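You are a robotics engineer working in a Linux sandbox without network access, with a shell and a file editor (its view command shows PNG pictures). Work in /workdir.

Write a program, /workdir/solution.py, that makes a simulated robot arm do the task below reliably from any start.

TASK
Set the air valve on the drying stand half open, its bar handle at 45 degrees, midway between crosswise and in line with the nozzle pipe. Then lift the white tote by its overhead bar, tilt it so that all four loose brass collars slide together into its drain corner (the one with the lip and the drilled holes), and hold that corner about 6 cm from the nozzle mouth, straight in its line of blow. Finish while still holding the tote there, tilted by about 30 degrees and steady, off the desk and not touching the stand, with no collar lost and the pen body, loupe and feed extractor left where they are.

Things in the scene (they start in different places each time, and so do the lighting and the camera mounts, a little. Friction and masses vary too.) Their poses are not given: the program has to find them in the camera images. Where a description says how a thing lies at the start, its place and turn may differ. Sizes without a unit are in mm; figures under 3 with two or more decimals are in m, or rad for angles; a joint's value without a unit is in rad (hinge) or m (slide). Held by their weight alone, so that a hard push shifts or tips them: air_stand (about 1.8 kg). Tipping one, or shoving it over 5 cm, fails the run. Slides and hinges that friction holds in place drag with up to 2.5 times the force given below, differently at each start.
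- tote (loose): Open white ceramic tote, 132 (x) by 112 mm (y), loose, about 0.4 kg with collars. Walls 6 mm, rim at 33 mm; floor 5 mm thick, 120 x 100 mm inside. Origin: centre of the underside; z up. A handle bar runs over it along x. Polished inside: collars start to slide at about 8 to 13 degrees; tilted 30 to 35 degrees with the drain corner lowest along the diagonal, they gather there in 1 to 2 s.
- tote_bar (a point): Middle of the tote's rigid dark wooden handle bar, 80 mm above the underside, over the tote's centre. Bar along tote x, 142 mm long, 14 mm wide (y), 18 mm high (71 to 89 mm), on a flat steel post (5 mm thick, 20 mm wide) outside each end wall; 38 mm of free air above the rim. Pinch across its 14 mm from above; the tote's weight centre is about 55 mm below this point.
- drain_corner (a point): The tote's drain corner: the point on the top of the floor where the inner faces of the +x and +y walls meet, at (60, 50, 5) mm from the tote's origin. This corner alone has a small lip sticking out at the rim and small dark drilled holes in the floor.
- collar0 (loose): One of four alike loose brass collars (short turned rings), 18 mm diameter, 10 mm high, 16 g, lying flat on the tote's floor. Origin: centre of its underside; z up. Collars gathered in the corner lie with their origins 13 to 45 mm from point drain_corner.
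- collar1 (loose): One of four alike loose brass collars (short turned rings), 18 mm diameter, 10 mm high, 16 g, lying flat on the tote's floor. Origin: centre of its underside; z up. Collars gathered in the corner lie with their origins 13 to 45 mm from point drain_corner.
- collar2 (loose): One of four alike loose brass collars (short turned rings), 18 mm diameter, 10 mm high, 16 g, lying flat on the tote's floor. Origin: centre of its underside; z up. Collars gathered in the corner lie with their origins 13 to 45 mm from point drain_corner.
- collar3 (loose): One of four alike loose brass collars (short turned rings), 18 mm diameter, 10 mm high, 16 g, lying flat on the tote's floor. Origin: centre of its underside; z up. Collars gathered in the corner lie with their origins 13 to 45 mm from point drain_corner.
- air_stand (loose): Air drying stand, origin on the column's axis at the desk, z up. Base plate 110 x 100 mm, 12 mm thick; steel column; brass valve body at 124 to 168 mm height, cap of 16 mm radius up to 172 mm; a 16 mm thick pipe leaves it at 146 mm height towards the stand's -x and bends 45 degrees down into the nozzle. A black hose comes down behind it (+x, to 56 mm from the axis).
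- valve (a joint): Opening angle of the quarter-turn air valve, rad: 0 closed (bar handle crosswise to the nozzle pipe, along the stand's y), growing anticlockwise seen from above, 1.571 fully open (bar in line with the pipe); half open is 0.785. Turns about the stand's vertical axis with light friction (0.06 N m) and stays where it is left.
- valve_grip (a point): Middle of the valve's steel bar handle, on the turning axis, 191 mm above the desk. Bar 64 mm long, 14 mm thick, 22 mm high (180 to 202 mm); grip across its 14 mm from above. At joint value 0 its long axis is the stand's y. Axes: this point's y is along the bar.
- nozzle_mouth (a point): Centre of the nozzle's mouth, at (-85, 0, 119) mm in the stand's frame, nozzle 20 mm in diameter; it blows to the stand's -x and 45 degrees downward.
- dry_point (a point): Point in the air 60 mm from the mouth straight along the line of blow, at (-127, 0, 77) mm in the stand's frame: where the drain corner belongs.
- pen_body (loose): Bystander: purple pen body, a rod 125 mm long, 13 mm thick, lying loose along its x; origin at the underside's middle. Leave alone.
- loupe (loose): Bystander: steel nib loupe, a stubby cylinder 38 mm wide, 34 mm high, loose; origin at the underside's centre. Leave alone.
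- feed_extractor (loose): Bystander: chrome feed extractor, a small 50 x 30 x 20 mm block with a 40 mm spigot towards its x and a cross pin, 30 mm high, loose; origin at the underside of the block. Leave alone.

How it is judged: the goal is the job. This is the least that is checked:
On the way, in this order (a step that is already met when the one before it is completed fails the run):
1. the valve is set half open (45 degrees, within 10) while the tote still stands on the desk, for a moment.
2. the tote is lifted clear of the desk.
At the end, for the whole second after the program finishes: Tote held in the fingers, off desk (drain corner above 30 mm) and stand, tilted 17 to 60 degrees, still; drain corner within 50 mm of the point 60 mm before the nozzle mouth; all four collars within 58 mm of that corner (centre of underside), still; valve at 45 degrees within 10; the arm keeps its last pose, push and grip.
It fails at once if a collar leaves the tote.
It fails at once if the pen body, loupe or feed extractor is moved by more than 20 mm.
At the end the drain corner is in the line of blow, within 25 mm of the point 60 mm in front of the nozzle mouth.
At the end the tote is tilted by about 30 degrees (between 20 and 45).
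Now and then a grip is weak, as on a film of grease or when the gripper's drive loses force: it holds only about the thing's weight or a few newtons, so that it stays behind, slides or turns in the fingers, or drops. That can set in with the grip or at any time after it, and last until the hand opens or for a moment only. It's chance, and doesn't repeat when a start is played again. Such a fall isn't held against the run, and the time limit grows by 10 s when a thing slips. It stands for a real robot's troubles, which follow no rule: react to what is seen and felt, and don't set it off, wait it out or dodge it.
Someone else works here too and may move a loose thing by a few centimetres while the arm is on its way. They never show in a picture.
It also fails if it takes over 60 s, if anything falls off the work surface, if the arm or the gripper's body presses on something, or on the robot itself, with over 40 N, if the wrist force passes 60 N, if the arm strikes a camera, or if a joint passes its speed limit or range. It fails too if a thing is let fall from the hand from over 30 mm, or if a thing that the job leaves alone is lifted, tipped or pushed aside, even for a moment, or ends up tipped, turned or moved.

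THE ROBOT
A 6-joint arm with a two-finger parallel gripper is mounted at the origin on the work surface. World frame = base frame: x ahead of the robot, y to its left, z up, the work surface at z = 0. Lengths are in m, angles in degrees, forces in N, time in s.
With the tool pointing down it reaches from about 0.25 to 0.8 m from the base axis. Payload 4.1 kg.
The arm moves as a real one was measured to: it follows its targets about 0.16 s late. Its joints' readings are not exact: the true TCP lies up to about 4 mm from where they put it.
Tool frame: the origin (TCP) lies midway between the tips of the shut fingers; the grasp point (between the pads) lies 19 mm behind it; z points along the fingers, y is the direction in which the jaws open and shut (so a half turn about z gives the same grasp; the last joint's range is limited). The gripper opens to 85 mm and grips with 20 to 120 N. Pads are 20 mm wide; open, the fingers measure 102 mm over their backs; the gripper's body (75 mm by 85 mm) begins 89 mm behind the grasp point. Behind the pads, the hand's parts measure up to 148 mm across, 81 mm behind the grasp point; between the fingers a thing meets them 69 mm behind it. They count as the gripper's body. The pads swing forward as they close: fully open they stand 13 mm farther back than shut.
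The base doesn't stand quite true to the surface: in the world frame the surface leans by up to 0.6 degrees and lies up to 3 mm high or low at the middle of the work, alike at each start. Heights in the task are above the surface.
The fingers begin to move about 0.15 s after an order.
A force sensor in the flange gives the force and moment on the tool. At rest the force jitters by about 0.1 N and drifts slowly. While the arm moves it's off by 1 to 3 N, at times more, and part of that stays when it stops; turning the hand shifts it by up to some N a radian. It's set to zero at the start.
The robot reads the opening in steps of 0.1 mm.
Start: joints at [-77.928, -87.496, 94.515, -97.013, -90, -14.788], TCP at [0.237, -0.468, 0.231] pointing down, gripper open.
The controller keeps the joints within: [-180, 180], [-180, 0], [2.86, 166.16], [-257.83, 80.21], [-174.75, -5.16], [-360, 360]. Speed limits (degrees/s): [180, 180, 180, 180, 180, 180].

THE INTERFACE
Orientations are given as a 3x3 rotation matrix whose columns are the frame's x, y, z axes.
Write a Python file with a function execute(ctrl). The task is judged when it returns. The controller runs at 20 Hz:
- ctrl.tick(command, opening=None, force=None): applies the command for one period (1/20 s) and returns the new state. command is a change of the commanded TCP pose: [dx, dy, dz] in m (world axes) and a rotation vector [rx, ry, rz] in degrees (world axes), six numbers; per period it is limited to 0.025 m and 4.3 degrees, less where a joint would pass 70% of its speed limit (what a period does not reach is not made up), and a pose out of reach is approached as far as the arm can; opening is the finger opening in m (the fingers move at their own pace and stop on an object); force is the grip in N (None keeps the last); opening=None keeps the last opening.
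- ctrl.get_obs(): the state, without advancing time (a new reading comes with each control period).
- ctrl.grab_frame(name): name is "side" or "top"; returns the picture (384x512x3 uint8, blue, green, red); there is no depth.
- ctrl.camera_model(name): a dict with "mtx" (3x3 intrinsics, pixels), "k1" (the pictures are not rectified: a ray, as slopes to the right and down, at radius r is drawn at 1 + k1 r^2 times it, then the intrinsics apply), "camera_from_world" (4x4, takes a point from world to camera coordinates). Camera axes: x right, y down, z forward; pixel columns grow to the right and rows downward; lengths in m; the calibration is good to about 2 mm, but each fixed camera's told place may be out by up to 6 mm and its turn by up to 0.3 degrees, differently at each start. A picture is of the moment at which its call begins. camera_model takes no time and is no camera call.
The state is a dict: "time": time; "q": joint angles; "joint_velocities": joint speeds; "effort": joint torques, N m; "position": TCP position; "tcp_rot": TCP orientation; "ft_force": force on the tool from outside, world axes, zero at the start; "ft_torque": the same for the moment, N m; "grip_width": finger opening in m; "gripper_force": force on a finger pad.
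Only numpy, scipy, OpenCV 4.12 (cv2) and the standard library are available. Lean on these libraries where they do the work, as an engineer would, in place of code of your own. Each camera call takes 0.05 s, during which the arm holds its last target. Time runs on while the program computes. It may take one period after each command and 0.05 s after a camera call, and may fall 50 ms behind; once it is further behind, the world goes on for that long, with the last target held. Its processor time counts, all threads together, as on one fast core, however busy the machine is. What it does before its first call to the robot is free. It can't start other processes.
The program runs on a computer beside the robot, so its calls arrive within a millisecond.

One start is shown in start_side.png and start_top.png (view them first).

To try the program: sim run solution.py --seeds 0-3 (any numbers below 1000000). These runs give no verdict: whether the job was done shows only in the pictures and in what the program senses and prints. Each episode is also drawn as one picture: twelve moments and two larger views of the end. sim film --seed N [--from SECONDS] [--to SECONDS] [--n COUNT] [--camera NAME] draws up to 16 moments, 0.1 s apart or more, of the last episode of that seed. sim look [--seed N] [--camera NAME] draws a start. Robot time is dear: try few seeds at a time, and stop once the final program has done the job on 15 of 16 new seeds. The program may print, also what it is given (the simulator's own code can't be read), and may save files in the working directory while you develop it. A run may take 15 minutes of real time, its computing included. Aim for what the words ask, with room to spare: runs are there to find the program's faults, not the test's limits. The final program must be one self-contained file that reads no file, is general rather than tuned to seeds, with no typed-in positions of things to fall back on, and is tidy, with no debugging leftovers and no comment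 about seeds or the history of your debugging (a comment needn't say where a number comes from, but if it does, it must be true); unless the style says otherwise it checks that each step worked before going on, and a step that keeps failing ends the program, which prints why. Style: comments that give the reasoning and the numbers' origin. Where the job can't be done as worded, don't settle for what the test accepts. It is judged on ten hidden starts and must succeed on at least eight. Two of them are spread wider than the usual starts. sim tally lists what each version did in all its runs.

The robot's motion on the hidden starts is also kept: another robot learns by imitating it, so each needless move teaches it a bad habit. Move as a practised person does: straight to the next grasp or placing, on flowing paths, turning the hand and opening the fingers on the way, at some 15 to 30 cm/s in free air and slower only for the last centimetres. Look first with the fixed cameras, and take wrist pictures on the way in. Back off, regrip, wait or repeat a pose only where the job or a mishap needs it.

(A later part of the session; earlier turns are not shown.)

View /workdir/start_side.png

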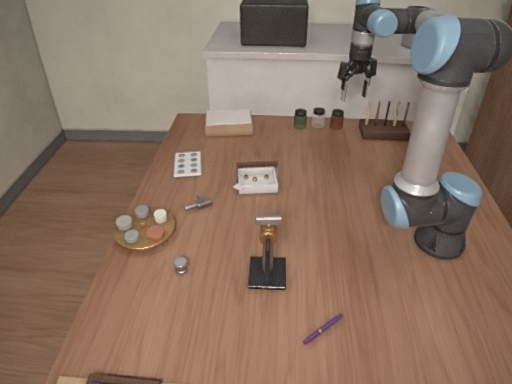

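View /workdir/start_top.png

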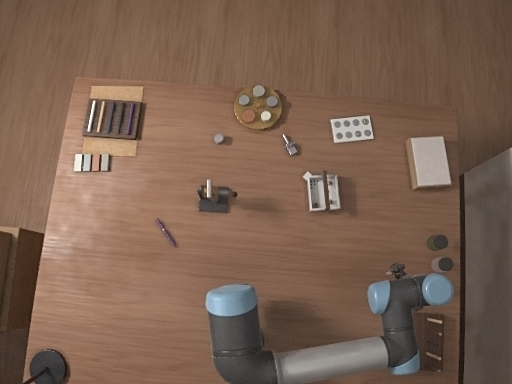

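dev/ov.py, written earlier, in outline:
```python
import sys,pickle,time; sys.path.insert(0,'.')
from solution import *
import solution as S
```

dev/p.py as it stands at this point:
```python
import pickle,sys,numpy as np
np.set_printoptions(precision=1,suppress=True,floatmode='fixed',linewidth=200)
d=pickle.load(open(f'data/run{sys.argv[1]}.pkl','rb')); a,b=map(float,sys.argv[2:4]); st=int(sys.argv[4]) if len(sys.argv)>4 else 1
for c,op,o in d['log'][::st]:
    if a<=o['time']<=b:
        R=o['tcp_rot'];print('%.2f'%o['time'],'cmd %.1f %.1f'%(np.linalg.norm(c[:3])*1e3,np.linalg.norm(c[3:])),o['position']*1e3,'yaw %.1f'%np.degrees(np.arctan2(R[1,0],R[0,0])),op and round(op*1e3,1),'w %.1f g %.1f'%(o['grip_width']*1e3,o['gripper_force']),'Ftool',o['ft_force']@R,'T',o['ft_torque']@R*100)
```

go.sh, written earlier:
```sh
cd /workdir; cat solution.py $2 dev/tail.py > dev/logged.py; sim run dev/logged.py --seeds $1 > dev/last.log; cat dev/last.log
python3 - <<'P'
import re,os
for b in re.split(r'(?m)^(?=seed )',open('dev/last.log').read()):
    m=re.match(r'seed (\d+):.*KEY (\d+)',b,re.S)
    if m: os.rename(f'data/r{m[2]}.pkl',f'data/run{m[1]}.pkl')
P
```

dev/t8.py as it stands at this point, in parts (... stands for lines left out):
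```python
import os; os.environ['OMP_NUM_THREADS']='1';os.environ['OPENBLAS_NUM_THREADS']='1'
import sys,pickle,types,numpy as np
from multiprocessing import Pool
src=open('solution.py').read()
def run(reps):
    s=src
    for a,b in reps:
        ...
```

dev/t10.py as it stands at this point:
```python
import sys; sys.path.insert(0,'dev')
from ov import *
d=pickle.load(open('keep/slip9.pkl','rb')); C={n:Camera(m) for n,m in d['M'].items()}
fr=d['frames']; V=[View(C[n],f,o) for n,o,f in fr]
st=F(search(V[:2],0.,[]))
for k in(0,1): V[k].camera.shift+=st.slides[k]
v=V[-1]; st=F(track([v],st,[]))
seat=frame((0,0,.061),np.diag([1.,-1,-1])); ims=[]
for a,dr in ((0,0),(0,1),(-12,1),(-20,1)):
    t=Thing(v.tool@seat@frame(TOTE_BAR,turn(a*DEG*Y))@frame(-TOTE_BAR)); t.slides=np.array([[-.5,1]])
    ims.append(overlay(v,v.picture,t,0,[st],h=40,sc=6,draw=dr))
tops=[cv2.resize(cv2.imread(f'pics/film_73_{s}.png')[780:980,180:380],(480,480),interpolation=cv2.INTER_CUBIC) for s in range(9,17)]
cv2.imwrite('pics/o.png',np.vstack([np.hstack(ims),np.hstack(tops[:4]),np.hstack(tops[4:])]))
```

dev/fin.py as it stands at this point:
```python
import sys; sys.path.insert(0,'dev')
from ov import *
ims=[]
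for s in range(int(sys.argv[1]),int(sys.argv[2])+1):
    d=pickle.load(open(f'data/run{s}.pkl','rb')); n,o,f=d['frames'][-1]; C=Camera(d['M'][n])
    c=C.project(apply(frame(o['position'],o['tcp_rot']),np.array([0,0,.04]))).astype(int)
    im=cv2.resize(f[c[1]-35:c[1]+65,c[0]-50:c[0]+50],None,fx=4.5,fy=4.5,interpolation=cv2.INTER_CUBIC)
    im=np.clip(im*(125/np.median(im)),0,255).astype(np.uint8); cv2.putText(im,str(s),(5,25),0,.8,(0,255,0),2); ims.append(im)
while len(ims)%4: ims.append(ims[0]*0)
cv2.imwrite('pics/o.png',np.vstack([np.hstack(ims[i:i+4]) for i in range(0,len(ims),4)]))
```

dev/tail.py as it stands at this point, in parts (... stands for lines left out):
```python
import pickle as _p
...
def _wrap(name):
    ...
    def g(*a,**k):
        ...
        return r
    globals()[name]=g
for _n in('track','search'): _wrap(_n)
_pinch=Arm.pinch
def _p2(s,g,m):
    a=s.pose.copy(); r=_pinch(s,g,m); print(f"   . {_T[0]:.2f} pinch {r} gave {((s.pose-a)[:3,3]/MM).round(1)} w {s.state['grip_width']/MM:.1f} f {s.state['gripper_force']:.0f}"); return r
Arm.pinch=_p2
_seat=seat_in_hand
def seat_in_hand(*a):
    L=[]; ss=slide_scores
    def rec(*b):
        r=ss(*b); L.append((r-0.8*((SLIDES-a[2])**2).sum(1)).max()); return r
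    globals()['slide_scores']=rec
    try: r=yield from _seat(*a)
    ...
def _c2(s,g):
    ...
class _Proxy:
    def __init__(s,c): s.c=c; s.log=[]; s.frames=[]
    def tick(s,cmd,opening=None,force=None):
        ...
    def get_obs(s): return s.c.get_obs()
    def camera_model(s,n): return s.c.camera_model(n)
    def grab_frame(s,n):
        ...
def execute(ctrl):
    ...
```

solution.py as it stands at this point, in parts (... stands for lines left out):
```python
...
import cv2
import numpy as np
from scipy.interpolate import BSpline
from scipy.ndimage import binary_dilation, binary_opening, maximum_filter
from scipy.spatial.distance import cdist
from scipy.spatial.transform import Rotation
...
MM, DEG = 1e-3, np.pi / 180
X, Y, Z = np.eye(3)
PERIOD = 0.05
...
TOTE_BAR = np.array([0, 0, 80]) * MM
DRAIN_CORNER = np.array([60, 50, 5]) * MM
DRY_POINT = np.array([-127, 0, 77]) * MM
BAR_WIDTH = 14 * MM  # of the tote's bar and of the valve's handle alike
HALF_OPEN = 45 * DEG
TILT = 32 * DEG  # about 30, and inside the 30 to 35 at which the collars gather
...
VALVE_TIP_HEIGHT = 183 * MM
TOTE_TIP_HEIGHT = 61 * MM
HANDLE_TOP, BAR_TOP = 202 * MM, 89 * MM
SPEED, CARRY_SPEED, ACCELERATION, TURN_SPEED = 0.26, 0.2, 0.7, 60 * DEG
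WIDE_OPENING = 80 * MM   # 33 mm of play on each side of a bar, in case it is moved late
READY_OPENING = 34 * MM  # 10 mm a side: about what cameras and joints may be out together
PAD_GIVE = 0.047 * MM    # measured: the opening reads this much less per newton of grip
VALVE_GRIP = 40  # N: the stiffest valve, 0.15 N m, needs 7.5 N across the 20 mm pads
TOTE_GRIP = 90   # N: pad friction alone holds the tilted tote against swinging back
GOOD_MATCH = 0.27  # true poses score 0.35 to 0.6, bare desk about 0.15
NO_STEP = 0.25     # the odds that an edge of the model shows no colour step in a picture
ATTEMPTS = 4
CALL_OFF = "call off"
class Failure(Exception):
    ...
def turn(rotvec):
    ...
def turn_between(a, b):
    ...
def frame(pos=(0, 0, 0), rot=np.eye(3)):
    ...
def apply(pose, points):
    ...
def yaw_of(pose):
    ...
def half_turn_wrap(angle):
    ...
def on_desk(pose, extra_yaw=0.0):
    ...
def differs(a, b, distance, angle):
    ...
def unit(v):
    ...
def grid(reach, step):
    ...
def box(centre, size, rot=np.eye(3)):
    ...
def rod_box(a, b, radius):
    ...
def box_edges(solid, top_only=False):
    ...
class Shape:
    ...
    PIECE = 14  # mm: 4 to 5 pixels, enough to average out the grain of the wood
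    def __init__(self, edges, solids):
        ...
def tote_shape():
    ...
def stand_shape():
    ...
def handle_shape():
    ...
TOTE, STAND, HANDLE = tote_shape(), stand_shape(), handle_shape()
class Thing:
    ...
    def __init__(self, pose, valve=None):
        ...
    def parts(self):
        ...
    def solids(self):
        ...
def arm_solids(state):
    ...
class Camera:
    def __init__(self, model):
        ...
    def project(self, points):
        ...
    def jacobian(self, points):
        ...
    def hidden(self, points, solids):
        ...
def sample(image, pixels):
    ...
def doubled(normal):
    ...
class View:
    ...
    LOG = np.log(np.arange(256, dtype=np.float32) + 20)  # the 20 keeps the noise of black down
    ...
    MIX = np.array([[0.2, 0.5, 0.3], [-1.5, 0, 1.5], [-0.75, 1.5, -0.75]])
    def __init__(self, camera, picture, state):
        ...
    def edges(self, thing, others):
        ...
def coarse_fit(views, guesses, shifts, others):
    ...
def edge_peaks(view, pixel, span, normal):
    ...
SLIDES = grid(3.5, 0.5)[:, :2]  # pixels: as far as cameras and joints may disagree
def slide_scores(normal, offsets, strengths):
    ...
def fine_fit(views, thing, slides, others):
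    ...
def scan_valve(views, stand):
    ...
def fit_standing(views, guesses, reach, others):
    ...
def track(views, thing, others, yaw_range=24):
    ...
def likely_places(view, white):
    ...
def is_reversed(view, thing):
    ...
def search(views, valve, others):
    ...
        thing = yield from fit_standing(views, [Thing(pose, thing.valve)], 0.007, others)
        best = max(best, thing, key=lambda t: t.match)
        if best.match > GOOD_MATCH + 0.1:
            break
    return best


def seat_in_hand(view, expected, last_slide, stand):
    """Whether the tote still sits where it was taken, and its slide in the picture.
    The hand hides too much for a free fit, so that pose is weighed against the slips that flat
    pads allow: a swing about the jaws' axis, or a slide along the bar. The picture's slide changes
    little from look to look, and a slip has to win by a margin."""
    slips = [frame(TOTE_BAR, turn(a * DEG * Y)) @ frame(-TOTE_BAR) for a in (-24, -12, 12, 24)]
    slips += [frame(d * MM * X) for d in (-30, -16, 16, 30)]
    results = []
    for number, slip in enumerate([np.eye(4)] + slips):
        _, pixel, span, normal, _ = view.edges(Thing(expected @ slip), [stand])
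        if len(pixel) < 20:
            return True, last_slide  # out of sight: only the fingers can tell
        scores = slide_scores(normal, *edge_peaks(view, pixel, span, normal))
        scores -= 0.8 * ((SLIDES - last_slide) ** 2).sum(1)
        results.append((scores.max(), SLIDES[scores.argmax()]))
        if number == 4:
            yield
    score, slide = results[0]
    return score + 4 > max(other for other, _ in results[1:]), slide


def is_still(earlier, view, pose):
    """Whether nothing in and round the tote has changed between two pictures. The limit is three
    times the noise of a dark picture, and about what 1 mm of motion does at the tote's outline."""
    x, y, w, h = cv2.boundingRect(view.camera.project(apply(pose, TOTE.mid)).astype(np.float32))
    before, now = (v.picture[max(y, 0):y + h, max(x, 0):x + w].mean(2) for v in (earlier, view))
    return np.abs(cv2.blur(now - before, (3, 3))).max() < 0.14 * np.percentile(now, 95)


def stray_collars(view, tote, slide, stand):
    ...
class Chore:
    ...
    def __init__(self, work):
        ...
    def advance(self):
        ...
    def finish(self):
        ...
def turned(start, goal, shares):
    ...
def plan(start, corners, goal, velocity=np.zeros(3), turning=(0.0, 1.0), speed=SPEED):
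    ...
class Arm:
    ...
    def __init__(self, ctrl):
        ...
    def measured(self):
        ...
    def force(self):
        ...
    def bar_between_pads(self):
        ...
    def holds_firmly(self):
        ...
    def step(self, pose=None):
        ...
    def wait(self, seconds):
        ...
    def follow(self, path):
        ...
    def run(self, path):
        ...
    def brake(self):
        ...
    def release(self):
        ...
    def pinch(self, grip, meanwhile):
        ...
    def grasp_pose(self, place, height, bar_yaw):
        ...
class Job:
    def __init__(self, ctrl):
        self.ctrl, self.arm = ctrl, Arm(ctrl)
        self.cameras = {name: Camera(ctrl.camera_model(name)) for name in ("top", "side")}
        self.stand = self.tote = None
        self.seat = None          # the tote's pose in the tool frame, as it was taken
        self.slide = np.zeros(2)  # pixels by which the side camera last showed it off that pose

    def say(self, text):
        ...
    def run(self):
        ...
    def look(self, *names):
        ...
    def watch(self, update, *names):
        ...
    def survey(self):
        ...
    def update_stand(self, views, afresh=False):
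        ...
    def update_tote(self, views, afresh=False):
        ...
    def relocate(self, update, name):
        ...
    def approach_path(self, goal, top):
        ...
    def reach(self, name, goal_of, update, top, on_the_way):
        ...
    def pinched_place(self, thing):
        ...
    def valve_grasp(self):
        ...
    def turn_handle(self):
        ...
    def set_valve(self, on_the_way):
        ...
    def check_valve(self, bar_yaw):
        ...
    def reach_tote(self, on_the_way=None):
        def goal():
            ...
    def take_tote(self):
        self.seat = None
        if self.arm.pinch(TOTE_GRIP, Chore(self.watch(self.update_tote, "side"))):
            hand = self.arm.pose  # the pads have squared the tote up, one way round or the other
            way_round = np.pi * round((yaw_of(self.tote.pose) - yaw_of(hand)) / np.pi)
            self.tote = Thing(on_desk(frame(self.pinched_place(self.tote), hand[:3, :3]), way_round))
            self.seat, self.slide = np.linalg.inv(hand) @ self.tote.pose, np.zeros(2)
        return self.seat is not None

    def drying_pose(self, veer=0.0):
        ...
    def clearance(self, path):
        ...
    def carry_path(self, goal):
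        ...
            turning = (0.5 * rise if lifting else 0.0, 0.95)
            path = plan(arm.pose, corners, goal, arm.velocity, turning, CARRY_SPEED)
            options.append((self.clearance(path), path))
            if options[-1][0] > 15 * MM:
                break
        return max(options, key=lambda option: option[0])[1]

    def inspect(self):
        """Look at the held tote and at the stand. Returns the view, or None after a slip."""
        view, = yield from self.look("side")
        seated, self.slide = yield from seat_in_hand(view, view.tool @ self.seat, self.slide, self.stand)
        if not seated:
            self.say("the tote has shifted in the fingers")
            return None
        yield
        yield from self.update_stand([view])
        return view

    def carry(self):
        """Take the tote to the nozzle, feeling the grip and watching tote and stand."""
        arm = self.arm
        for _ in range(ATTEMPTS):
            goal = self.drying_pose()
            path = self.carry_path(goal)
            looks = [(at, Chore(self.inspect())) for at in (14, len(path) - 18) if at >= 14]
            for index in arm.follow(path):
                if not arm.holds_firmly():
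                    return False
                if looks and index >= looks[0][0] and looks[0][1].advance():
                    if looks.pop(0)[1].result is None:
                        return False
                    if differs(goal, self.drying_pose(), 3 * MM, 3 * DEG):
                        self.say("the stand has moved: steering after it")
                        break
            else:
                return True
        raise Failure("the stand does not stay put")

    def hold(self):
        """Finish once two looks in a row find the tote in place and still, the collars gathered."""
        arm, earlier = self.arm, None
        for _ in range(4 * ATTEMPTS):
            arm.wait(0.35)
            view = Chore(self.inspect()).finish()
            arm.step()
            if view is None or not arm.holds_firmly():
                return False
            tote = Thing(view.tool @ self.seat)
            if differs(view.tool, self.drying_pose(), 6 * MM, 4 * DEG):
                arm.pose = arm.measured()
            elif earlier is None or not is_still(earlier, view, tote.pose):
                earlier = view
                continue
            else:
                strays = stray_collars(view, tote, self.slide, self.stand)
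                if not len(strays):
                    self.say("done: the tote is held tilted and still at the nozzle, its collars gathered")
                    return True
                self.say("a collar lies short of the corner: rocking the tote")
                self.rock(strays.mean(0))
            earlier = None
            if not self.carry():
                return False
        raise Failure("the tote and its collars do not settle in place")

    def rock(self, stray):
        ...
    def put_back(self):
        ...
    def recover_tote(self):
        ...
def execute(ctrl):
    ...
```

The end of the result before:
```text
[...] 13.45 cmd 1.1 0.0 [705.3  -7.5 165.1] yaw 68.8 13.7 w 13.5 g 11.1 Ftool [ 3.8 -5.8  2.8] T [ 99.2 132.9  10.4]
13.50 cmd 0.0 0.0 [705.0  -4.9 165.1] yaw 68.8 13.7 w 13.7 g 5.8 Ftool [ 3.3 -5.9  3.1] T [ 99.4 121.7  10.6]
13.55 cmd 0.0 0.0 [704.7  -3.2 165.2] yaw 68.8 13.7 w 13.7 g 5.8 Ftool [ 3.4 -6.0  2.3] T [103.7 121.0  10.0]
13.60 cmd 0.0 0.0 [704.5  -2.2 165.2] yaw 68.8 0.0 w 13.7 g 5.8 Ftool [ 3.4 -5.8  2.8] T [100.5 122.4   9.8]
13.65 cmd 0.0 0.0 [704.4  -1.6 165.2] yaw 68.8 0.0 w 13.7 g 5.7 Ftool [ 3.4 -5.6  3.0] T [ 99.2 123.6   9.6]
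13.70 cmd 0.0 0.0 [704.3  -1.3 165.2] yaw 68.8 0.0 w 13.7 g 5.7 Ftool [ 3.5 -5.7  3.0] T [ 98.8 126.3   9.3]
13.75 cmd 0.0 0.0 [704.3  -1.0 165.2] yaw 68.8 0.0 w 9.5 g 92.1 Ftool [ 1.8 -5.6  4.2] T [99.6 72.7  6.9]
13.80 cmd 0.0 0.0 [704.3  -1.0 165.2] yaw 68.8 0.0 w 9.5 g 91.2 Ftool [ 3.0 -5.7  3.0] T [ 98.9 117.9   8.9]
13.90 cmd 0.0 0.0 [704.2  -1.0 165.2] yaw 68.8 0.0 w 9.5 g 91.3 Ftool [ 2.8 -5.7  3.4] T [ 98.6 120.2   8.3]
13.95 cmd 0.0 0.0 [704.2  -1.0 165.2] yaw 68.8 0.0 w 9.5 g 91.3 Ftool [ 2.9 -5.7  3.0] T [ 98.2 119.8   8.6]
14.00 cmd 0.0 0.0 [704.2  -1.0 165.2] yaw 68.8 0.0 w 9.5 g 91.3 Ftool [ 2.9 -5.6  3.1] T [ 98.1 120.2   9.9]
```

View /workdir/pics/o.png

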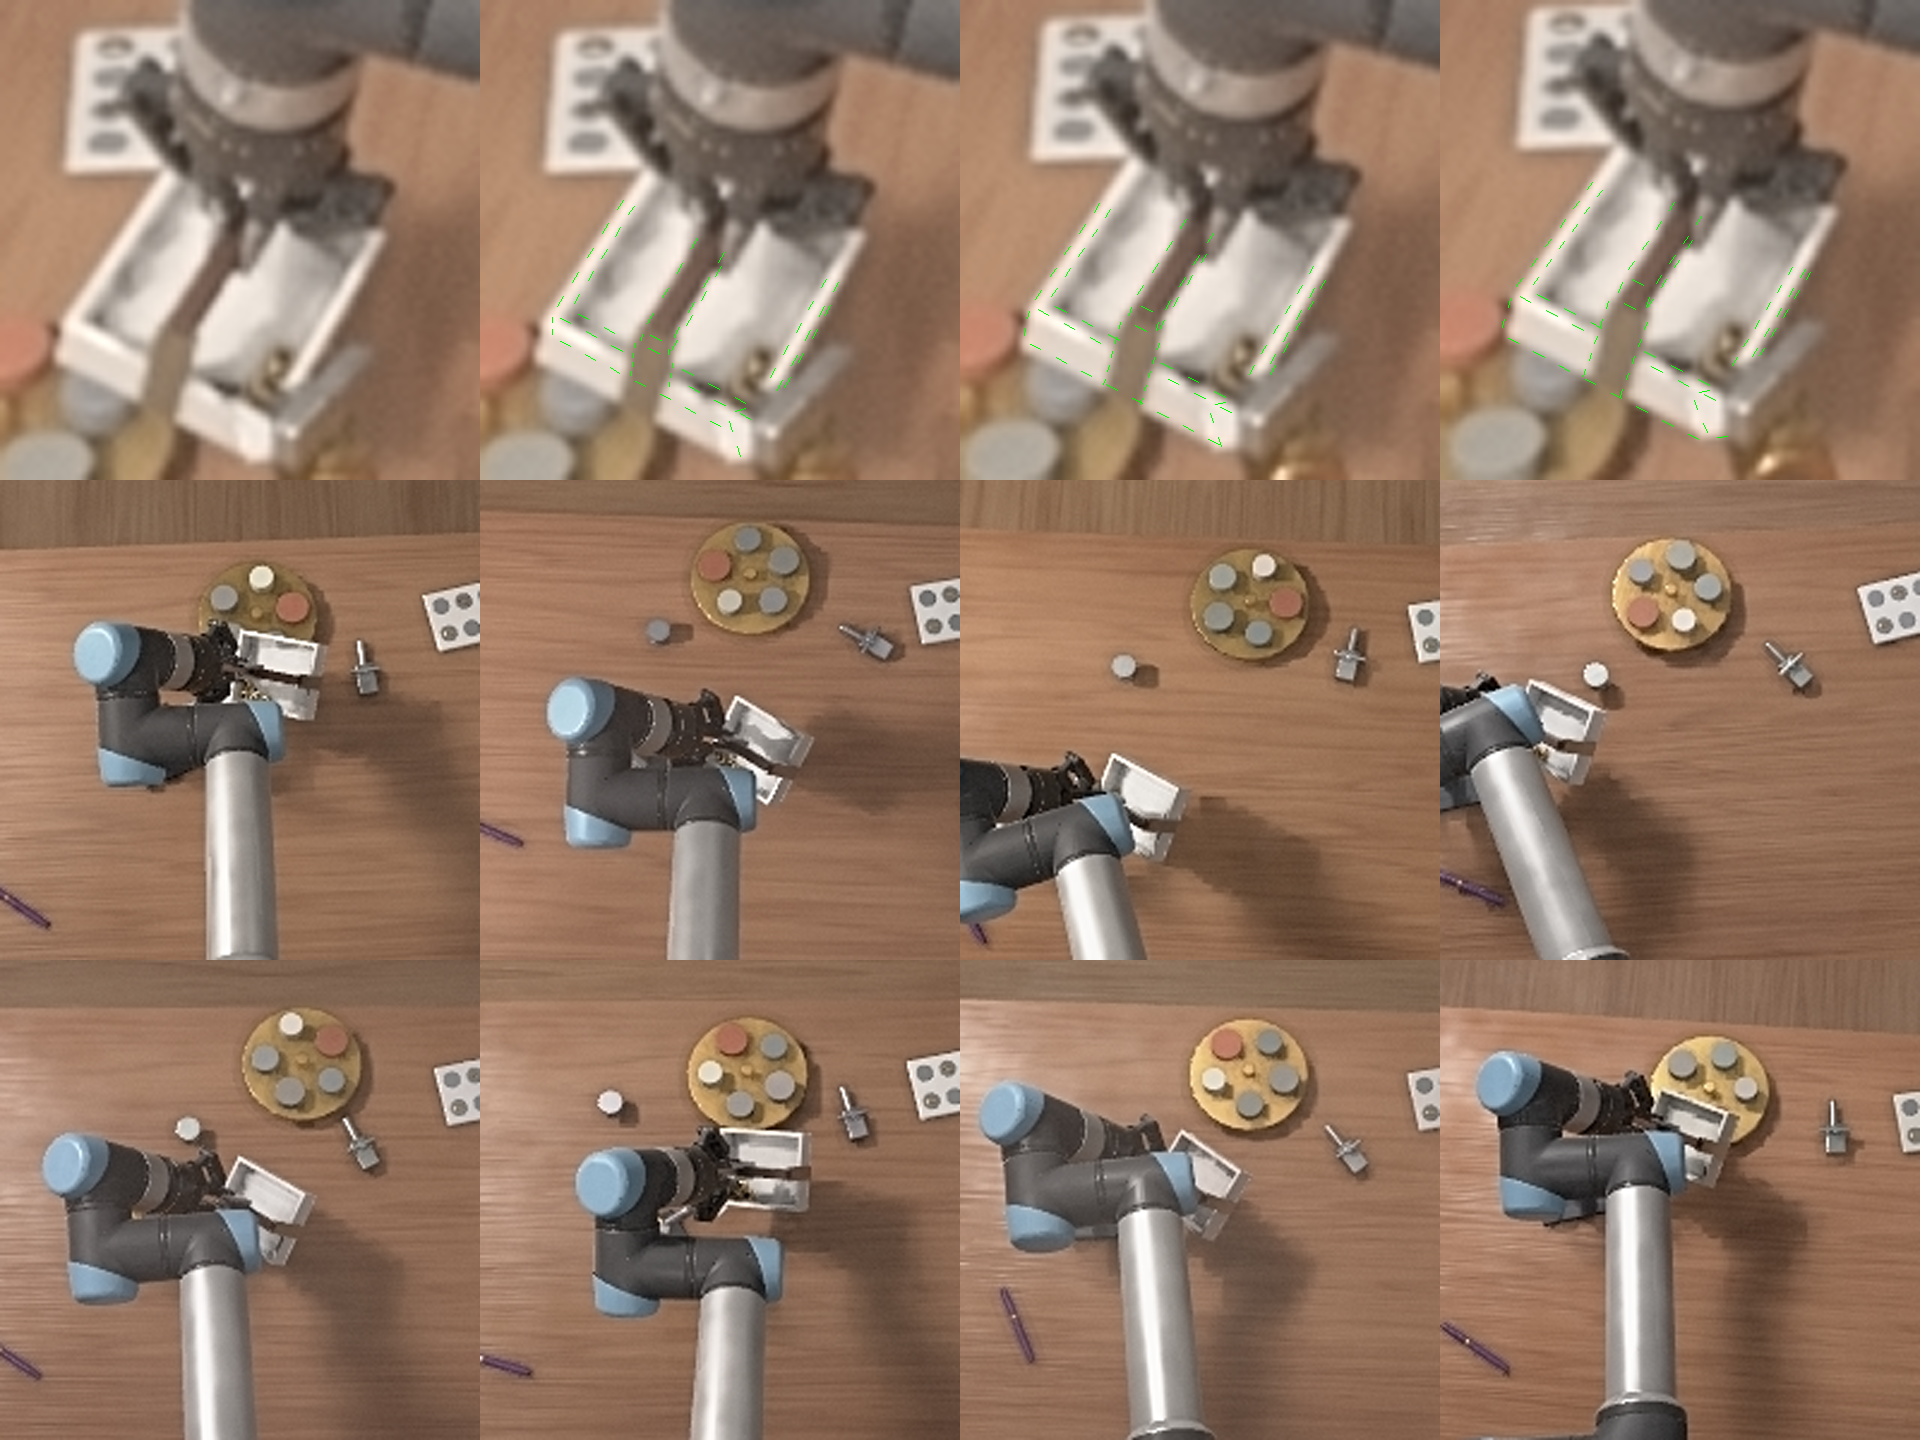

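```bash
cd /workdir; cat > dev/t11.py <<'E'
import os; os.environ['OMP_NUM_THREADS']='1';os.environ['OPENBLAS_NUM_THREADS']='1'
import sys; sys.path.insert(0,'dev')
from ov import *
src=open('solution.py').read()
seat=frame((0,0,.061),np.diag([1.,-1,-1]))
sw=lambda a:frame(TOTE_BAR,turn(a*DEG*Y))@frame(-TOTE_BAR)
D=[]
for p in ['keep/slip9','keep/b1','keep/b2','keep/b3']+[f'data/run{s}' for s in (5,6,7,8,11,12,13,14,15,16)]:
    d=pickle.load(open(p+'.pkl','rb')); C={n:Camera(m) for n,m in d['M'].items()}
    fr=d['frames']; V=[View(C[n],f,o) for n,o,f in fr[:2]]
    st=F(search(V,0.,[]))
    for k in(0,1): V[k].camera.shift+=st.slides[k]
    H=[View(C[n],f,o) for n,o,f in fr if o['gripper_force']>80 and o['position'][2]>.08]
    H=H[:2]+H[-1:]; D.append((H,F(track(H[-1:],st,[]))))
def sc(v,pose,st,last,g0,no,w):
    _,pixel,span,normal,_=v.edges(Thing(pose),[st]); off,s=edge_peaks(v,pixel,span,normal)
    h2=0.12**2*s/np.maximum(1-s,1e-6); s=h2/(h2+g0**2)
    ticks=np.arange(-5,5.1,.25); near=np.exp(-.5*((off[:,None]-ticks[:,None])/.65)**2); a=(s[:,None]*near).sum(2)
    tab=np.log(2*(.25+a)) if no=='log' else 2*a-.5
    r=tab[np.arange(len(normal)),np.rint((SLIDES@normal.T+5)/.25).astype(int)].sum(1)-w*((SLIDES-last)**2).sum(1)
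    return r.max(),SLIDES[r.argmax()]
np.set_printoptions(precision=0)
for g0,no,w in [(.12,'log',.8),(.25,'log',.8),(.4,'log',.8),(.25,'lin',.8),(.4,'lin',.8),(.4,'lin',.4),(.4,'lin',1.5)]:
    R=[]
    for H,st in D:
        last=np.zeros(2)
        for v in H[:2]: last=sc(v,v.tool@seat,st,last,g0,no,w)[1]
        v=H[-1]; t={a:sc(v,v.tool@seat@sw(a),st,last,g0,no,w)[0] for a in(-24,-12,0,12,24)}
        R.append([t[0]-max(t[-12],t[-24]),t[0]-max(t[12],t[24])])
    print(g0,no,w); print(np.array(R).T)
E
python3 dev/t11.py
```

```text
0.12 log 0.8
[[-3.  6.  3. 10.  9. 10. 17. 17.  9. 18. 15. 19.  9.  8.]
 [ 8.  5.  3.  7.  3. 11. 12. 10.  0.  5.  9. 33. 10.  7.]]
0.25 log 0.8
[[-3.  7.  6.  9.  9.  9. 16. 11. 11. 18. 11. 18.  5.  8.]
 [ 5.  1.  1.  2.  1.  5.  7.  3. -2.  1.  3. 26.  3.  1.]]
0.4 log 0.8
[[-1.  8.  6.  7.  9.  9. 15.  9. 11. 17.  8. 15.  3.  7.]
 [ 1. -1. -1. -2. -1.  0.  3. -3. -3. -1. -1. 19. -1. -2.]]
0.25 lin 0.8
[[-4.  6.  3.  5.  6.  9. 14.  9.  7. 14.  9. 18.  3.  5.]
 [ 6.  2.  1.  2.  1.  5.  6.  3. -2.  1.  3. 24.  2. -1.]]
0.4 lin 0.8
[[-2.  4.  4.  5.  7.  7. 10.  7.  8. 12.  7. 13.  1.  4.]
 [ 1. -1. -1. -2. -0.  0.  2. -2. -2. -1. -0. 15. -2. -3.]]
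0.4 lin 0.4
[[-2.  6.  3.  4.  7.  7. 10.  6.  8. 12.  6. 11.  1.  4.]
 [ 1.  0. -1. -2. -1. -0.  2. -3. -2. -1. -1. 14. -2. -4.]]
0.4 lin 1.5
[[-2.  4.  5.  5.  7.  6. 11.  6.  8. 13.  8. 14.  1.  4.]
 [ 2.  1. -1. -2.  0. -0.  2. -2. -2. -1. -0. 16. -3. -1.]]
```

```bash
cd /workdir; python3 - <<'E'
s=open('solution.py').read()
def rep(a,b):
    global s
    assert s.count(a)==1,(a,s.count(a)); s=s.replace(a,b)
def sub(a,b,new):
    global s
    i=s.index(a); j=s.index(b,i); s=s[:i]+new+s[j:]
sub("def seat_in_hand(","def is_still(",'''# What flat pads allow: none; a swing about the jaws' axis; a slide along the bar. Each comes with
# the log odds against it. The tote's weight swings it back towards level (negative), hardly forward.
SLIPS = ([(np.eye(4), 0)]
         + [(frame(TOTE_BAR, turn(a * DEG * Y)) @ frame(-TOTE_BAR), 0 if a < 0 else 6) for a in (-24, -13, 16)]
         + [(frame(d * MM * X), 3) for d in (-30, -16, 16, 30)])


def slip_scores(view, seat, last_slide, stand):
    """How well each of SLIPS explains the held tote, and its slide in the picture if it has not
    slipped. The hand hides too much for a free fit. The slide changes little between looks."""
    scores, slide = np.zeros(len(SLIPS)), last_slide
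    for number, (slip, _) in enumerate(SLIPS):
        _, pixel, span, normal, _ = view.edges(Thing(view.tool @ seat @ slip), [stand])
        if len(pixel) < 15:
            return np.zeros(len(SLIPS)), last_slide  # out of this camera's sight
        table = slide_scores(normal, *edge_peaks(view, pixel, span, normal))
        table -= 0.6 * ((SLIDES - last_slide) ** 2).sum(1)
        scores[number] = table.max()
        if number == 0:
            slide = SLIDES[table.argmax()]
    return scores, slide


''')
rep("""        self.seat = None          # the tote's pose in the tool frame, as it was taken
        self.slide = np.zeros(2)  # pixels by which the side camera last showed it off that pose
""","""        self.seat = None  # the tote's pose in the tool frame, as it was taken
        self.slides = {}  # per camera, the pixels by which it last showed the tote off that pose
""")
rep("self.seat, self.slide = np.linalg.inv(hand) @ self.tote.pose, np.zeros(2)","self.seat = np.linalg.inv(hand) @ self.tote.pose\n            self.slides = {name: np.zeros(2) for name in self.cameras}")
sub("    def inspect(","    def carry(",'''    def inspect(self, *names):
        """Look at the held tote and the stand. Returns the last view, or None after a slip."""
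        views = yield from self.look(*names)
        total = -np.array([against for _, against in SLIPS], float)
        for name, view in zip(names, views):
            scores, self.slides[name] = slip_scores(view, self.seat, self.slides[name], self.stand)
            total += scores
            yield
        if total.argmax() != 0:
            self.say("the tote has shifted in the fingers")
            return None
        yield from self.update_stand(views[-1:])
        return views[-1]

''')
rep("Chore(self.inspect())) for","Chore(self.inspect(\"side\"))) for")
rep("view = Chore(self.inspect()).finish()","view = Chore(self.inspect(\"top\", \"side\")).finish()  # each sees one end of the tote")
rep("tote, self.slide, self.stand","tote, self.slides[\"side\"], self.stand")
open('solution.py','w').write(s)
t=open('dev/tail.py').read()
i=t.index("_seat=seat_in_hand"); j=t.index("_cl=Job")
t=t[:i]+'''_ss=slip_scores
def slip_scores(*a):
    r=_ss(*a); print(f"   . {_T[0]:.2f} seat {'top ' if a[0].camera.eye[2]>1.2 else 'side'} {r[1]} {r[0][0]:.0f} {np.round(r[0][1:]-r[0][0])}"); return r
'''+t[j:]
open('dev/tail.py','w').write(t)
E
cat > dev/f.sh <<'E'
(echo "FAULT=$2"; cat dev/fault.py) > dev/f.py; echo "=== $2"; bash dev/go.sh $1 dev/f.py | grep -v "track \[.* v " | grep -v "search\|KEY\|^1 run"
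E
bash dev/f.sh 9 "(31.5,.0137,0.25,True)"; bash dev/f.sh 14 "(25,.01375,99,True)";  bash dev/f.sh 7 "(-1,.01395,99,True)"; bash dev/f.sh 15 "(-2,.016,99,False)"
```

```text
=== (31.5,.0137,0.25,True)
seed 9: ran (23.6 s)
  peaks (forces smoothed over 0.04 s; joint_speed as a share of its limit): {'wrist_N': 14.61, 'joint_speed': 0.29}; upsets: ['air_stand was moved 22 mm at 3.6 s']
  printed:
      3.8 s: the stand has moved: steering after it
       . 5.75 pinch True gave [ 0.8 -0.9  0. ] w 11.7 f 41
      8.2 s: valve set: 1 degrees off by the hand, 2 by the camera
       . 8.60 track [ 519. -222.   -0.] yaw 29.9  m 0.37 
       . 9.15 track [ 519. -222.   -0.] yaw 30.0  m 0.40 
       . 10.00 track [ 519. -222.   -0.] yaw 30.0  m 0.39 
       . 11.30 track [ 518. -220.   -0.] yaw 30.8  m 0.40 
       . 11.30 pinch True gave [ 0.2 -0.3  0. ] w 9.8 f 89
       . 11.30 carry n 43 clearance 28
       . 12.15 seat side [0. 1.] 19 [-54. -44. -42. -45. -33. -28. -45.]
       . 12.70 seat side [-0.5  1. ] 29 [-44. -26. -33. -42. -26. -21. -38.]
    FAULT at 13.25
       . 13.80 seat top  [ 0.5 -0.5] 32 [ -9.  -0.  -2. -27. -14.  -0. -16.]
       . 13.80 seat side [-0.5  1. ] 25 [  3.   5. -11. -29. -15.  -8. -17.]
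     13.8 s: the tote has shifted in the fingers
     16.9 s: the grip was weak: the tote is set down to be taken again
       . 17.25 track [ 530. -213.   -0.] yaw 30.9  m 0.41 
       . 17.90 track [ 530. -214.   -0.] yaw 31.5  m 0.36 
       . 19.20 track [ 529. -211.   -0.] yaw 32.2  m 0.39 
       . 19.20 pinch True gave [ 0.1 -0.2  0. ] w 9.8 f 89
       . 19.20 carry n 42 clearance 28
       . 20.05 seat side [0.5 1. ] 20 [-59. -47. -43. -50. -35. -35. -48.]
       . 20.55 seat side [0.  0.5] 35 [-50. -32. -38. -45. -27. -31. -40.]
       . 21.65 seat top  [ 0.  -0.5] 41 [-28. -22.  -6. -22. -12. -18. -29.]
       . 21.65 seat side [-0.5  1. ] 31 [-20.  -9.  -9. -33. -16. -19. -25.]
       . 22.15 seat top  [ 0.  -0.5] 41 [-28. -22.  -7. -24. -13. -17. -29.]
       . 22.15 seat side [-0.5  1. ] 31 [-22. -12.  -8. -31. -14. -19. -26.]
     22.3 s: done: the tote is held tilted and still at the nozzle, its collars gathered
seed 9 drawn, picture: /workdir/pics/film_77_9.png
=== (25,.01375,99,True)
seed 14: ran (20.75 s)
  peaks (forces smoothed over 0.04 s; joint_speed as a share of its limit): {'wrist_N': 14.41, 'joint_speed': 0.33}
  printed:
       . 4.95 pinch True gave [ 0.2 -0.2  0. ] w 11.7 f 41
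      7.0 s: valve set: 2 degrees off by the hand, 1 by the camera
       . 7.25 track [ 593. -162.   -0.] yaw 41.0  m 0.41 
       . 7.60 track [ 594. -162.   -0.] yaw 41.5  m 0.40 
       . 8.45 track [ 594. -162.    0.] yaw 41.9  m 0.42 
       . 9.75 track [ 593. -161.    0.] yaw 42.5  m 0.42 
       . 9.75 pinch True gave [ 0.1 -0.1  0. ] w 9.8 f 89
       . 9.75 carry n 34 clearance 28
       . 10.60 seat side [0.  0.5] 26 [-58. -39. -43. -41. -30. -30. -43.]
       . 10.90 seat side [0. 0.] 32 [-43. -24. -37. -37. -26. -27. -37.]
    FAULT at 11.05
       . 11.80 seat top  [-2.  -0.5] 26 [  9.   7.  -0. -24. -17.   5.  -7.]
       . 11.80 seat side [0. 0.] 23 [ 16.   7. -10. -18.  -1.  -1. -10.]
     11.8 s: the tote has shifted in the fingers
     14.7 s: the grip was weak: the tote is set down to be taken again
       . 15.10 track [ 595. -162.    0.] yaw 42.4  m 0.44 
       . 15.45 track [ 594. -162.    0.] yaw 42.0  m 0.44 
       . 16.75 track [ 594. -162.    0.] yaw 43.2  m 0.44 
       . 16.75 pinch True gave [ 0. -0.  0.] w 9.8 f 88
       . 16.75 carry n 34 clearance 28
       . 17.60 seat side [0. 0.] 28 [-53. -31. -46. -43. -33. -30. -43.]
       . 17.90 seat side [0. 0.] 32 [-36. -13. -35. -30. -25. -23. -33.]
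       . 18.80 seat top  [-0.5  0. ] 40 [-20. -18. -10. -32. -21. -14. -28.]
       . 18.80 seat side [-0.5  0.5] 30 [-10.  -1. -10. -25.  -8. -18. -27.]
       . 19.30 seat top  [-0.5  0. ] 41 [-21. -17.  -9. -31. -21. -16. -28.]
       . 19.30 seat side [-0.5  1. ] 30 [-12.  -3. -12. -22. -10. -18. -31.]
     19.4 s: done: the tote is held tilted and still at the nozzle, its collars gathered
seed 14 drawn, picture: /workdir/pics/film_78_14.png
=== (-1,.01395,99,True)
seed 7: ran (21.25 s)
  peaks (forces smoothed over 0.04 s; joint_speed as a share of its limit): {'wrist_N': 45.77, 'joint_speed': 0.36}
  printed:
       . 5.20 pinch True gave [ 0.1 -0.9  0. ] w 11.7 f 41
      7.5 s: valve set: 1 degrees off by the hand, 2 by the camera
       . 8.15 track [ 598. -192.    0.] yaw 29.2  m 0.35 
       . 8.70 track [ 598. -193.    0.] yaw 29.0  m 0.35 
       . 9.50 track [ 598. -193.    0.] yaw 28.7  m 0.36 
       . 10.80 track [ 599. -193.    0.] yaw 28.7  m 0.38 
       . 10.80 pinch True gave [ 0. -0.  0.] w 9.8 f 89
       . 10.80 carry n 43 clearance 28
    FAULT at 10.8
       . 11.65 seat side [-0.5  1.5] -42 [ -3.  -5.  -4. -13. -10.   2.  -3.]
       . 12.20 seat side [-2.  2.] -35 [11.  6. -7. -9. -1.  3. -6.]
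     12.2 s: the tote has shifted in the fingers
     14.3 s: the grip was weak: the tote is set down to be taken again
       . 14.75 track [ 594. -184.    0.] yaw 28.6  m 0.37 
       . 15.55 track [ 594. -184.    0.] yaw 28.3  m 0.37 
       . 16.85 track [ 594. -184.    0.] yaw 29.1  m 0.37 
       . 16.85 pinch True gave [-0.  0.  0.] w 9.8 f 89
       . 16.85 carry n 42 clearance 28
       . 17.70 seat side [0. 0.] 12 [-51. -44. -39. -45. -30. -30. -46.]
       . 18.20 seat side [0. 0.] 14 [-37. -31. -34. -43. -30. -27. -40.]
       . 19.30 seat top  [0. 0.] 31 [-18.  -9. -14. -34. -16. -18. -29.]
       . 19.30 seat side [0.  0.5] 24 [-28. -16. -16. -31. -19. -21. -31.]
       . 19.80 seat top  [0. 0.] 32 [-17. -13. -17. -36. -17. -19. -29.]
       . 19.80 seat side [0.  0.5] 22 [-26. -16. -14. -30. -16. -22. -29.]
     19.9 s: done: the tote is held tilted and still at the nozzle, its collars gathered
seed 7 drawn, picture: /workdir/pics/film_79_7.png
=== (-2,.016,99,False)
seed 15: ran (19.3 s)
  peaks (forces smoothed over 0.04 s; joint_speed as a share of its limit): {'wrist_N': 14.43, 'joint_speed': 0.29}
  printed:
       . 5.35 pinch True gave [ 1.4 -3.6  0. ] w 11.7 f 41
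    FAULT at 5.5
      6.5 s: no firm hold of the valve's handle: taking it again
       . 9.40 pinch True gave [ 1.7 -1.6  0. ] w 11.7 f 40
     11.1 s: valve set: 2 degrees off by the hand, 1 by the camera
       . 11.85 track [ 423. -202.   -0.] yaw -13.3  m 0.43 
       . 12.40 track [ 422. -202.   -0.] yaw -13.1  m 0.43 
       . 13.20 track [ 422. -203.   -0.] yaw -13.5  m 0.46 
       . 14.50 track [ 424. -200.   -0.] yaw -12.6  m 0.45 
       . 14.50 pinch True gave [-0.  -0.1  0. ] w 9.8 f 89
       . 14.50 carry n 50 clearance 28
       . 15.35 seat side [0. 1.] 26 [-60. -41. -49. -49. -32. -32. -53.]
       . 16.25 seat side [0.5 1.5] 27 [-43. -30. -30. -46. -25. -33. -46.]
       . 17.35 seat top  [-2.   0.5] 26 [-12.  -4. -12. -34. -22.  -1. -13.]
       . 17.35 seat side [0. 3.] 16 [-19. -13. -17. -30. -21.  -9. -17.]
       . 17.85 seat top  [-2.   0.5] 30 [-11.  -7. -12. -34. -28.  -6. -16.]
       . 17.85 seat side [0. 3.] 18 [-22. -17. -20. -33. -21. -15. -20.]
     18.0 s: done: the tote is held tilted and still at the nozzle, its collars gathered
seed 15 drawn, picture: /workdir/pics/film_80_15.png
```

```bash
cd /workdir; python3 dev/p.py 7 10.8 12.3 2; python3 dev/p.py 7 13.1 15; echo; python3 dev/p.py 14 13.4 15.6 2; sim film --seed 7 --from 10.8 --to 15.3 --n 16 --camera side
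```

```text
10.85 cmd 1.7 0.0 [ 597.7 -193.5   61.4] yaw 28.3 14.0 w 9.8 g 88.8 Ftool [-2.9 -3.6 -4.7] T [ 45.6 -28.0  -5.2]
10.95 cmd 5.0 0.0 [ 597.3 -193.2   62.1] yaw 28.3 14.0 w 9.8 g 88.4 Ftool [-1.9 -2.1  5.7] T [ 7.8 -4.7 -2.9]
11.05 cmd 8.5 0.0 [ 597.1 -192.9   67.6] yaw 28.3 14.0 w 14.0 g 1.0 Ftool [-1.9 -2.8  2.8] T [ 2.7 -7.5 -3.1]
11.15 cmd 10.0 0.0 [ 597.0 -191.9   79.8] yaw 28.3 14.0 w 14.0 g 0.6 Ftool [-2.8 -1.3  2.9] T [-26.3  -6.6  -5.0]
11.25 cmd 10.0 0.4 [ 596.3 -188.3   96.5] yaw 28.3 14.0 w 14.0 g 0.0 Ftool [-3.9 -2.0 -0.6] T [-4.1 -8.3 -3.8]
11.35 cmd 10.0 0.9 [ 594.6 -181.2  114.0] yaw 28.5 14.0 w 14.0 g 0.0 Ftool [-2.5 -1.7 -0.4] T [-4.6 -7.5 -3.5]
11.45 cmd 10.0 1.4 [ 591.8 -170.4  129.9] yaw 29.3 14.0 w 14.0 g 0.0 Ftool [-2.8 -1.2 -0.6] T [-2.1 -6.0 -3.5]
11.55 cmd 10.0 1.7 [ 588.2 -156.2  142.8] yaw 30.7 14.0 w 14.0 g 0.0 Ftool [-3.6 -1.6 -0.9] T [ 2.4 -1.2 -3.8]
11.70 cmd 10.0 2.1 [ 582.2 -133.4  155.1] yaw 33.3 14.0 w 14.0 g 0.0 Ftool [-3.3 -1.0 -0.2] T [-10.3  -4.5  -3.5]
11.80 cmd 10.0 2.2 [ 577.1 -113.3  160.6] yaw 35.9 14.0 w 14.0 g 0.0 Ftool [-3.2 -1.8  1.1] T [20.1 14.9 -4.3]
11.90 cmd 10.0 2.3 [571.9 -93.2 163.7] yaw 38.5 14.0 w 14.0 g 0.0 Ftool [-1.5 -4.6 -1.1] T [25.7 23.5 -3.4]
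12.00 cmd 10.0 2.2 [566.8 -73.7 165.0] yaw 41.2 14.0 w 14.0 g 0.0 Ftool [-1.9 -3.3  0.7] T [31.1 29.8 -4.1]
12.10 cmd 10.0 2.1 [561.8 -54.3 165.3] yaw 43.7 14.0 w 14.0 g 0.0 Ftool [-1.1 -3.2  0.6] T [38.2 39.0 -3.2]
12.25 cmd 10.0 1.8 [555.2 -28.2 165.5] yaw 46.9 14.0 w 14.0 g 0.0 Ftool [-2.4 -0.9 -0.1] T [26.8 34.6 -3.4]
13.10 cmd 10.0 2.7 [567.3 -73.3 165.2] yaw 41.6 14.0 w 14.0 g 0.0 Ftool [-1.5 -2.3 -0.9] T [34.7 33.6 -4.0]
13.15 cmd 10.0 2.5 [569.7 -83.0 165.1] yaw 40.1 14.0 w 14.0 g 0.0 Ftool [-1.9 -3.9 -0.1] T [29.5 28.5 -4.4]
13.20 cmd 10.0 2.4 [572.2 -92.6 164.7] yaw 38.5 14.0 w 14.0 g 0.0 Ftool [-2.1 -2.6  1.2] T [25.7 23.2 -3.6]
13.25 cmd 10.0 2.2 [ 574.7 -102.3  164.0] yaw 36.9 14.0 w 14.0 g 0.0 Ftool [-1.1 -3.4 -0.0] T [21.1 18.0 -4.3]
13.30 cmd 10.0 1.9 [ 577.1 -111.9  163.0] yaw 35.4 14.0 w 14.0 g 0.0 Ftool [-1.1 -1.5  0.8] T [16.8 13.8 -4.5]
13.35 cmd 10.0 1.6 [ 579.6 -121.6  161.6] yaw 33.9 14.0 w 14.0 g 0.0 Ftool [-1.8 -0.1 -0.7] T [13.8  9.6 -4.8]
13.40 cmd 10.0 1.3 [ 582.0 -131.1  159.6] yaw 32.6 14.0 w 14.0 g 0.0 Ftool [-3.9 -1.5  0.6] T [ 9.6  5.4 -4.4]
13.45 cmd 10.0 0.8 [ 584.4 -140.4  157.0] yaw 31.4 14.0 w 14.0 g 0.0 Ftool [-1.3 -1.1 -0.3] T [ 6.6  0.8 -4.4]
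13.50 cmd 10.0 0.4 [ 586.7 -149.5  153.7] yaw 30.3 14.0 w 14.0 g 0.0 Ftool [-2.6 -2.1  0.1] T [ 3.0 -3.3 -4.1]
13.55 cmd 10.0 0.0 [ 588.9 -158.2  149.4] yaw 29.5 14.0 w 14.0 g 0.0 Ftool [-3.3 -0.8  0.7] T [-0.8 -5.3 -4.0]
13.60 cmd 9.9 0.0 [ 590.9 -166.3  144.2] yaw 29.0 14.0 w 14.0 g 0.0 Ftool [-2.0 -1.1  0.5] T [-3.0 -6.9 -4.1]
13.65 cmd 8.5 0.0 [ 592.7 -173.5  137.9] yaw 28.7 14.0 w 14.0 g 0.0 Ftool [-3.9 -0.7  0.5] T [-4.8 -7.3 -3.4]
13.70 cmd 6.8 0.0 [ 594.2 -179.5  130.8] yaw 28.5 14.0 w 14.0 g 0.0 Ftool [-2.8 -0.6  0.3] T [-6.6 -7.0 -3.9]
13.75 cmd 5.3 0.0 [ 595.3 -184.2  123.5] yaw 28.4 14.0 w 14.0 g 0.0 Ftool [-2.3 -0.4  0.5] T [-5.2 -6.6 -5.2]
13.80 cmd 4.1 0.0 [ 596.1 -187.6  116.6] yaw 28.3 14.0 w 14.0 g 0.0 Ftool [-1.8 -1.0 -0.2] T [-3.7 -5.5 -3.8]
13.85 cmd 3.2 0.0 [ 596.6 -189.8  110.6] yaw 28.3 14.0 w 14.0 g 0.0 Ftool [-2.1 -1.8  1.1] T [-1.8 -5.8 -5.0]
13.90 cmd 2.5 0.0 [ 597.0 -191.3  105.5] yaw 28.3 14.0 w 14.0 g 0.0 Ftool [-2.8 -2.1  1.2] T [ 0.4 -5.7 -4.8]
13.95 cmd 1.9 0.0 [ 597.2 -192.1  101.3] yaw 28.3 14.0 w 14.0 g 0.0 Ftool [-2.8 -2.2  0.9] T [ 1.9 -4.3 -3.8]
14.00 cmd 1.3 0.0 [ 597.3 -192.7   98.0] yaw 28.3 14.0 w 14.0 g 0.0 Ftool [-2.5 -2.1  0.8] T [ 2.7 -4.4 -3.7]
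14.05 cmd 0.0 0.0 [ 597.4 -193.0   95.4] yaw 28.3 14.0 w 14.0 g 0.0 Ftool [-2.6 -1.7  0.4] T [ 2.4 -4.2 -4.2]
14.10 cmd 0.0 0.0 [ 597.5 -193.2   93.5] yaw 28.3 14.0 w 14.0 g 12.3 Ftool [ -5.0  -6.1 -22.3] T [ 165.9 -100.0   -8.1]
14.15 cmd 0.0 0.0 [ 597.9 -193.5   93.4] yaw 28.3 14.0 w 14.0 g 10.6 Ftool [ -5.4  -6.7 -21.7] T [170.8 -95.3  -7.9]
14.20 cmd 1.0 0.0 [ 598.2 -193.6   93.4] yaw 28.3 14.0 w 14.0 g 12.3 Ftool [ -6.2  -7.3 -24.9] T [ 197.0 -113.6   -8.5]
14.25 cmd 1.5 0.0 [ 598.3 -193.7   93.2] yaw 28.3 14.0 w 14.0 g 14.9 Ftool [ -6.8  -8.2 -30.2] T [ 231.6 -133.1   -9.4]
14.30 cmd 1.5 0.0 [ 598.6 -193.9   93.1] yaw 28.3 14.0 w 14.0 g 19.6 Ftool [ -8.1  -9.9 -39.3] T [ 290.7 -170.2  -10.6]
14.35 cmd 6.2 0.3 [ 599.0 -194.1   92.9] yaw 28.3 14.0 w 14.0 g 24.4 Ftool [ -8.8 -11.0 -48.8] T [ 348.0 -204.3  -11.2]
14.40 cmd 0.0 0.0 [ 599.2 -194.1   93.2] yaw 28.3 80.0 w 14.0 g 16.7 Ftool [ -6.7  -8.5 -33.6] T [ 245.4 -145.4   -8.5]
14.45 cmd 0.0 0.0 [ 599.1 -194.0   93.5] yaw 28.3 80.0 w 14.0 g 9.3 Ftool [ -4.1  -5.3 -18.2] T [123.5 -63.0  -5.6]
14.50 cmd 0.0 0.0 [ 599.1 -194.0   93.6] yaw 28.3 80.0 w 14.0 g 5.9 Ftool [ -2.8  -3.4 -11.7] T [ 64.0 -16.8  -3.6]
14.55 cmd 0.0 0.0 [ 599.1 -194.2   93.6] yaw 28.3 80.0 w 19.9 g 2.3 Ftool [-2.1  0.8 -4.5] T [-72.9  -3.7  -4.5]
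14.60 cmd 0.0 0.0 [ 598.9 -194.1   93.4] yaw 28.3 80.0 w 27.3 g 0.3 Ftool [-2.4 -1.8 -0.4] T [-12.6  -5.6  -5.0]
14.65 cmd 0.0 0.0 [ 598.7 -193.9   93.2] yaw 28.3 80.0 w 34.8 g 0.0 Ftool [-2.6 -2.3  0.3] T [ 6.2 -6.4 -5.4]
14.70 cmd 0.0 0.0 [ 598.6 -193.9   93.1] yaw 28.3 80.0 w 42.4 g 0.0 Ftool [-2.3 -2.2  0.3] T [ 4.4 -5.6 -3.9]
14.75 cmd 0.0 0.0 [ 598.6 -193.9   93.1] yaw 28.3 80.0 w 49.9 g 0.0 Ftool [-2.3 -2.3 -0.0] T [ 4.7 -6.0 -4.8]
14.90 cmd 1.0 0.0 [ 598.6 -193.8   93.1] yaw 28.3 80.0 w 72.4 g 0.0 Ftool [-2.2 -2.1 -0.0] T [ 3.8 -5.4 -4.0]
14.95 cmd 2.8 0.0 [ 598.6 -193.7   93.1] yaw 28.3 80.0 w 79.2 g 0.0 Ftool [-2.3 -1.6  0.1] T [ 0.2 -5.9 -4.0]
15.00 cmd 4.5 0.0 [ 598.3 -193.0   92.9] yaw 28.3 80.0 w 80.0 g 0.0 Ftool [-2.5 -1.8 -0.1] T [-0.4 -6.0 -4.2]

13.45 cmd 1.8 0.0 [ 593.5 -160.4   99.7] yaw 40.3 13.8 w 13.7 g 4.4 Ftool [-0.4  1.1  3.2] T [ -4.7 -13.7   1.4]
13.55 cmd 0.0 0.0 [ 593.1 -161.1   94.2] yaw 40.3 13.8 w 13.7 g 4.4 Ftool [0.8 0.4 4.0] T [-3.8 -2.3  1.0]
13.65 cmd 0.0 0.0 [ 593.0 -161.4   91.7] yaw 40.3 13.8 w 13.7 g 4.4 Ftool [ 0.8 -0.3  3.0] T [-2.7 -5.3  2.0]
13.75 cmd 1.5 0.0 [ 593.1 -161.4   90.8] yaw 40.3 13.8 w 13.7 g 4.5 Ftool [0.4 0.3 3.1] T [-2.4 -3.3  1.4]
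13.85 cmd 1.5 0.0 [ 593.1 -161.5   89.1] yaw 40.3 13.8 w 13.7 g 4.5 Ftool [0.3 0.5 3.2] T [-2.4 -2.6  1.5]
13.95 cmd 1.5 0.0 [ 593.1 -161.5   86.5] yaw 40.3 13.8 w 13.7 g 4.4 Ftool [0.8 0.1 3.5] T [-2.4 -3.5  1.4]
14.05 cmd 1.5 0.0 [ 593.1 -161.5   83.6] yaw 40.3 13.8 w 13.7 g 4.4 Ftool [1.4 0.1 3.5] T [-2.8 -3.3  1.6]
14.15 cmd 1.5 0.0 [ 593.1 -161.5   80.6] yaw 40.3 13.8 w 13.7 g 4.4 Ftool [1.0 0.4 3.2] T [-3.1 -3.7  1.6]
14.25 cmd 1.5 0.0 [ 593.0 -161.5   77.6] yaw 40.3 13.8 w 13.7 g 4.4 Ftool [1.4 0.2 3.4] T [-2.9 -3.7  1.3]
14.35 cmd 1.5 0.0 [ 593.0 -161.5   74.6] yaw 40.3 13.8 w 13.7 g 4.4 Ftool [1.0 0.1 3.5] T [-2.6 -3.7  1.8]
14.45 cmd 1.5 0.0 [ 593.1 -161.5   71.7] yaw 40.3 13.8 w 13.7 g 4.4 Ftool [ 0.7 -0.3  3.2] T [-3.2 -3.4  1.5]
14.55 cmd 1.5 0.0 [ 593.1 -161.5   68.7] yaw 40.3 13.8 w 13.7 g 4.6 Ftool [1.3 0.0 1.6] T [ 7.8 24.1  1.3]
14.65 cmd 1.5 0.0 [ 593.1 -161.5   65.7] yaw 40.3 13.8 w 13.7 g 4.5 Ftool [0.3 0.5 2.4] T [ 0.0 -3.5  1.1]
14.75 cmd 0.0 0.0 [ 593.1 -161.5   62.9] yaw 40.3 80.0 w 13.7 g 5.8 Ftool [-0.7 -2.8 -9.6] T [ 92.3 -33.8   1.2]
14.85 cmd 0.0 0.0 [ 593.6 -161.7   62.4] yaw 40.3 80.0 w 13.7 g 5.9 Ftool [ -0.0  -2.2 -10.9] T [ 79.0 -24.1   1.8]
14.95 cmd 0.0 0.0 [ 593.3 -161.6   61.3] yaw 40.3 80.0 w 27.2 g 0.0 Ftool [ 0.6 -0.2 -0.4] T [0.1 0.1 0.7]
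15.05 cmd 0.0 0.0 [ 593.3 -161.6   61.0] yaw 40.3 80.0 w 42.2 g 0.0 Ftool [ 0.4  0.3 -0.5] T [-0.1 -0.2  0.6]
15.25 cmd 0.8 1.5 [ 593.3 -161.6   61.0] yaw 40.3 80.0 w 72.2 g 0.0 Ftool [ 0.5  0.2 -0.4] T [ 0.6 -0.9  1.1]
15.35 cmd 0.0 0.0 [ 593.7 -161.5   61.0] yaw 41.1 65.0 w 80.0 g 0.0 Ftool [0.5 0.1 0.0] T [-0.5 -0.3  1.1]
15.45 cmd 0.0 0.0 [ 594.2 -161.6   61.0] yaw 41.9 65.0 w 80.0 g 0.0 Ftool [ 0.6 -0.0 -0.2] T [-1.4  0.2  1.4]
15.60 cmd 0.0 0.0 [ 594.5 -161.5   61.0] yaw 42.3 34.0 w 65.0 g 0.0 Ftool [ 0.6  0.2 -0.2] T [-1.1 -0.3  0.8]
picture: /workdir/pics/part_1_7.png
```

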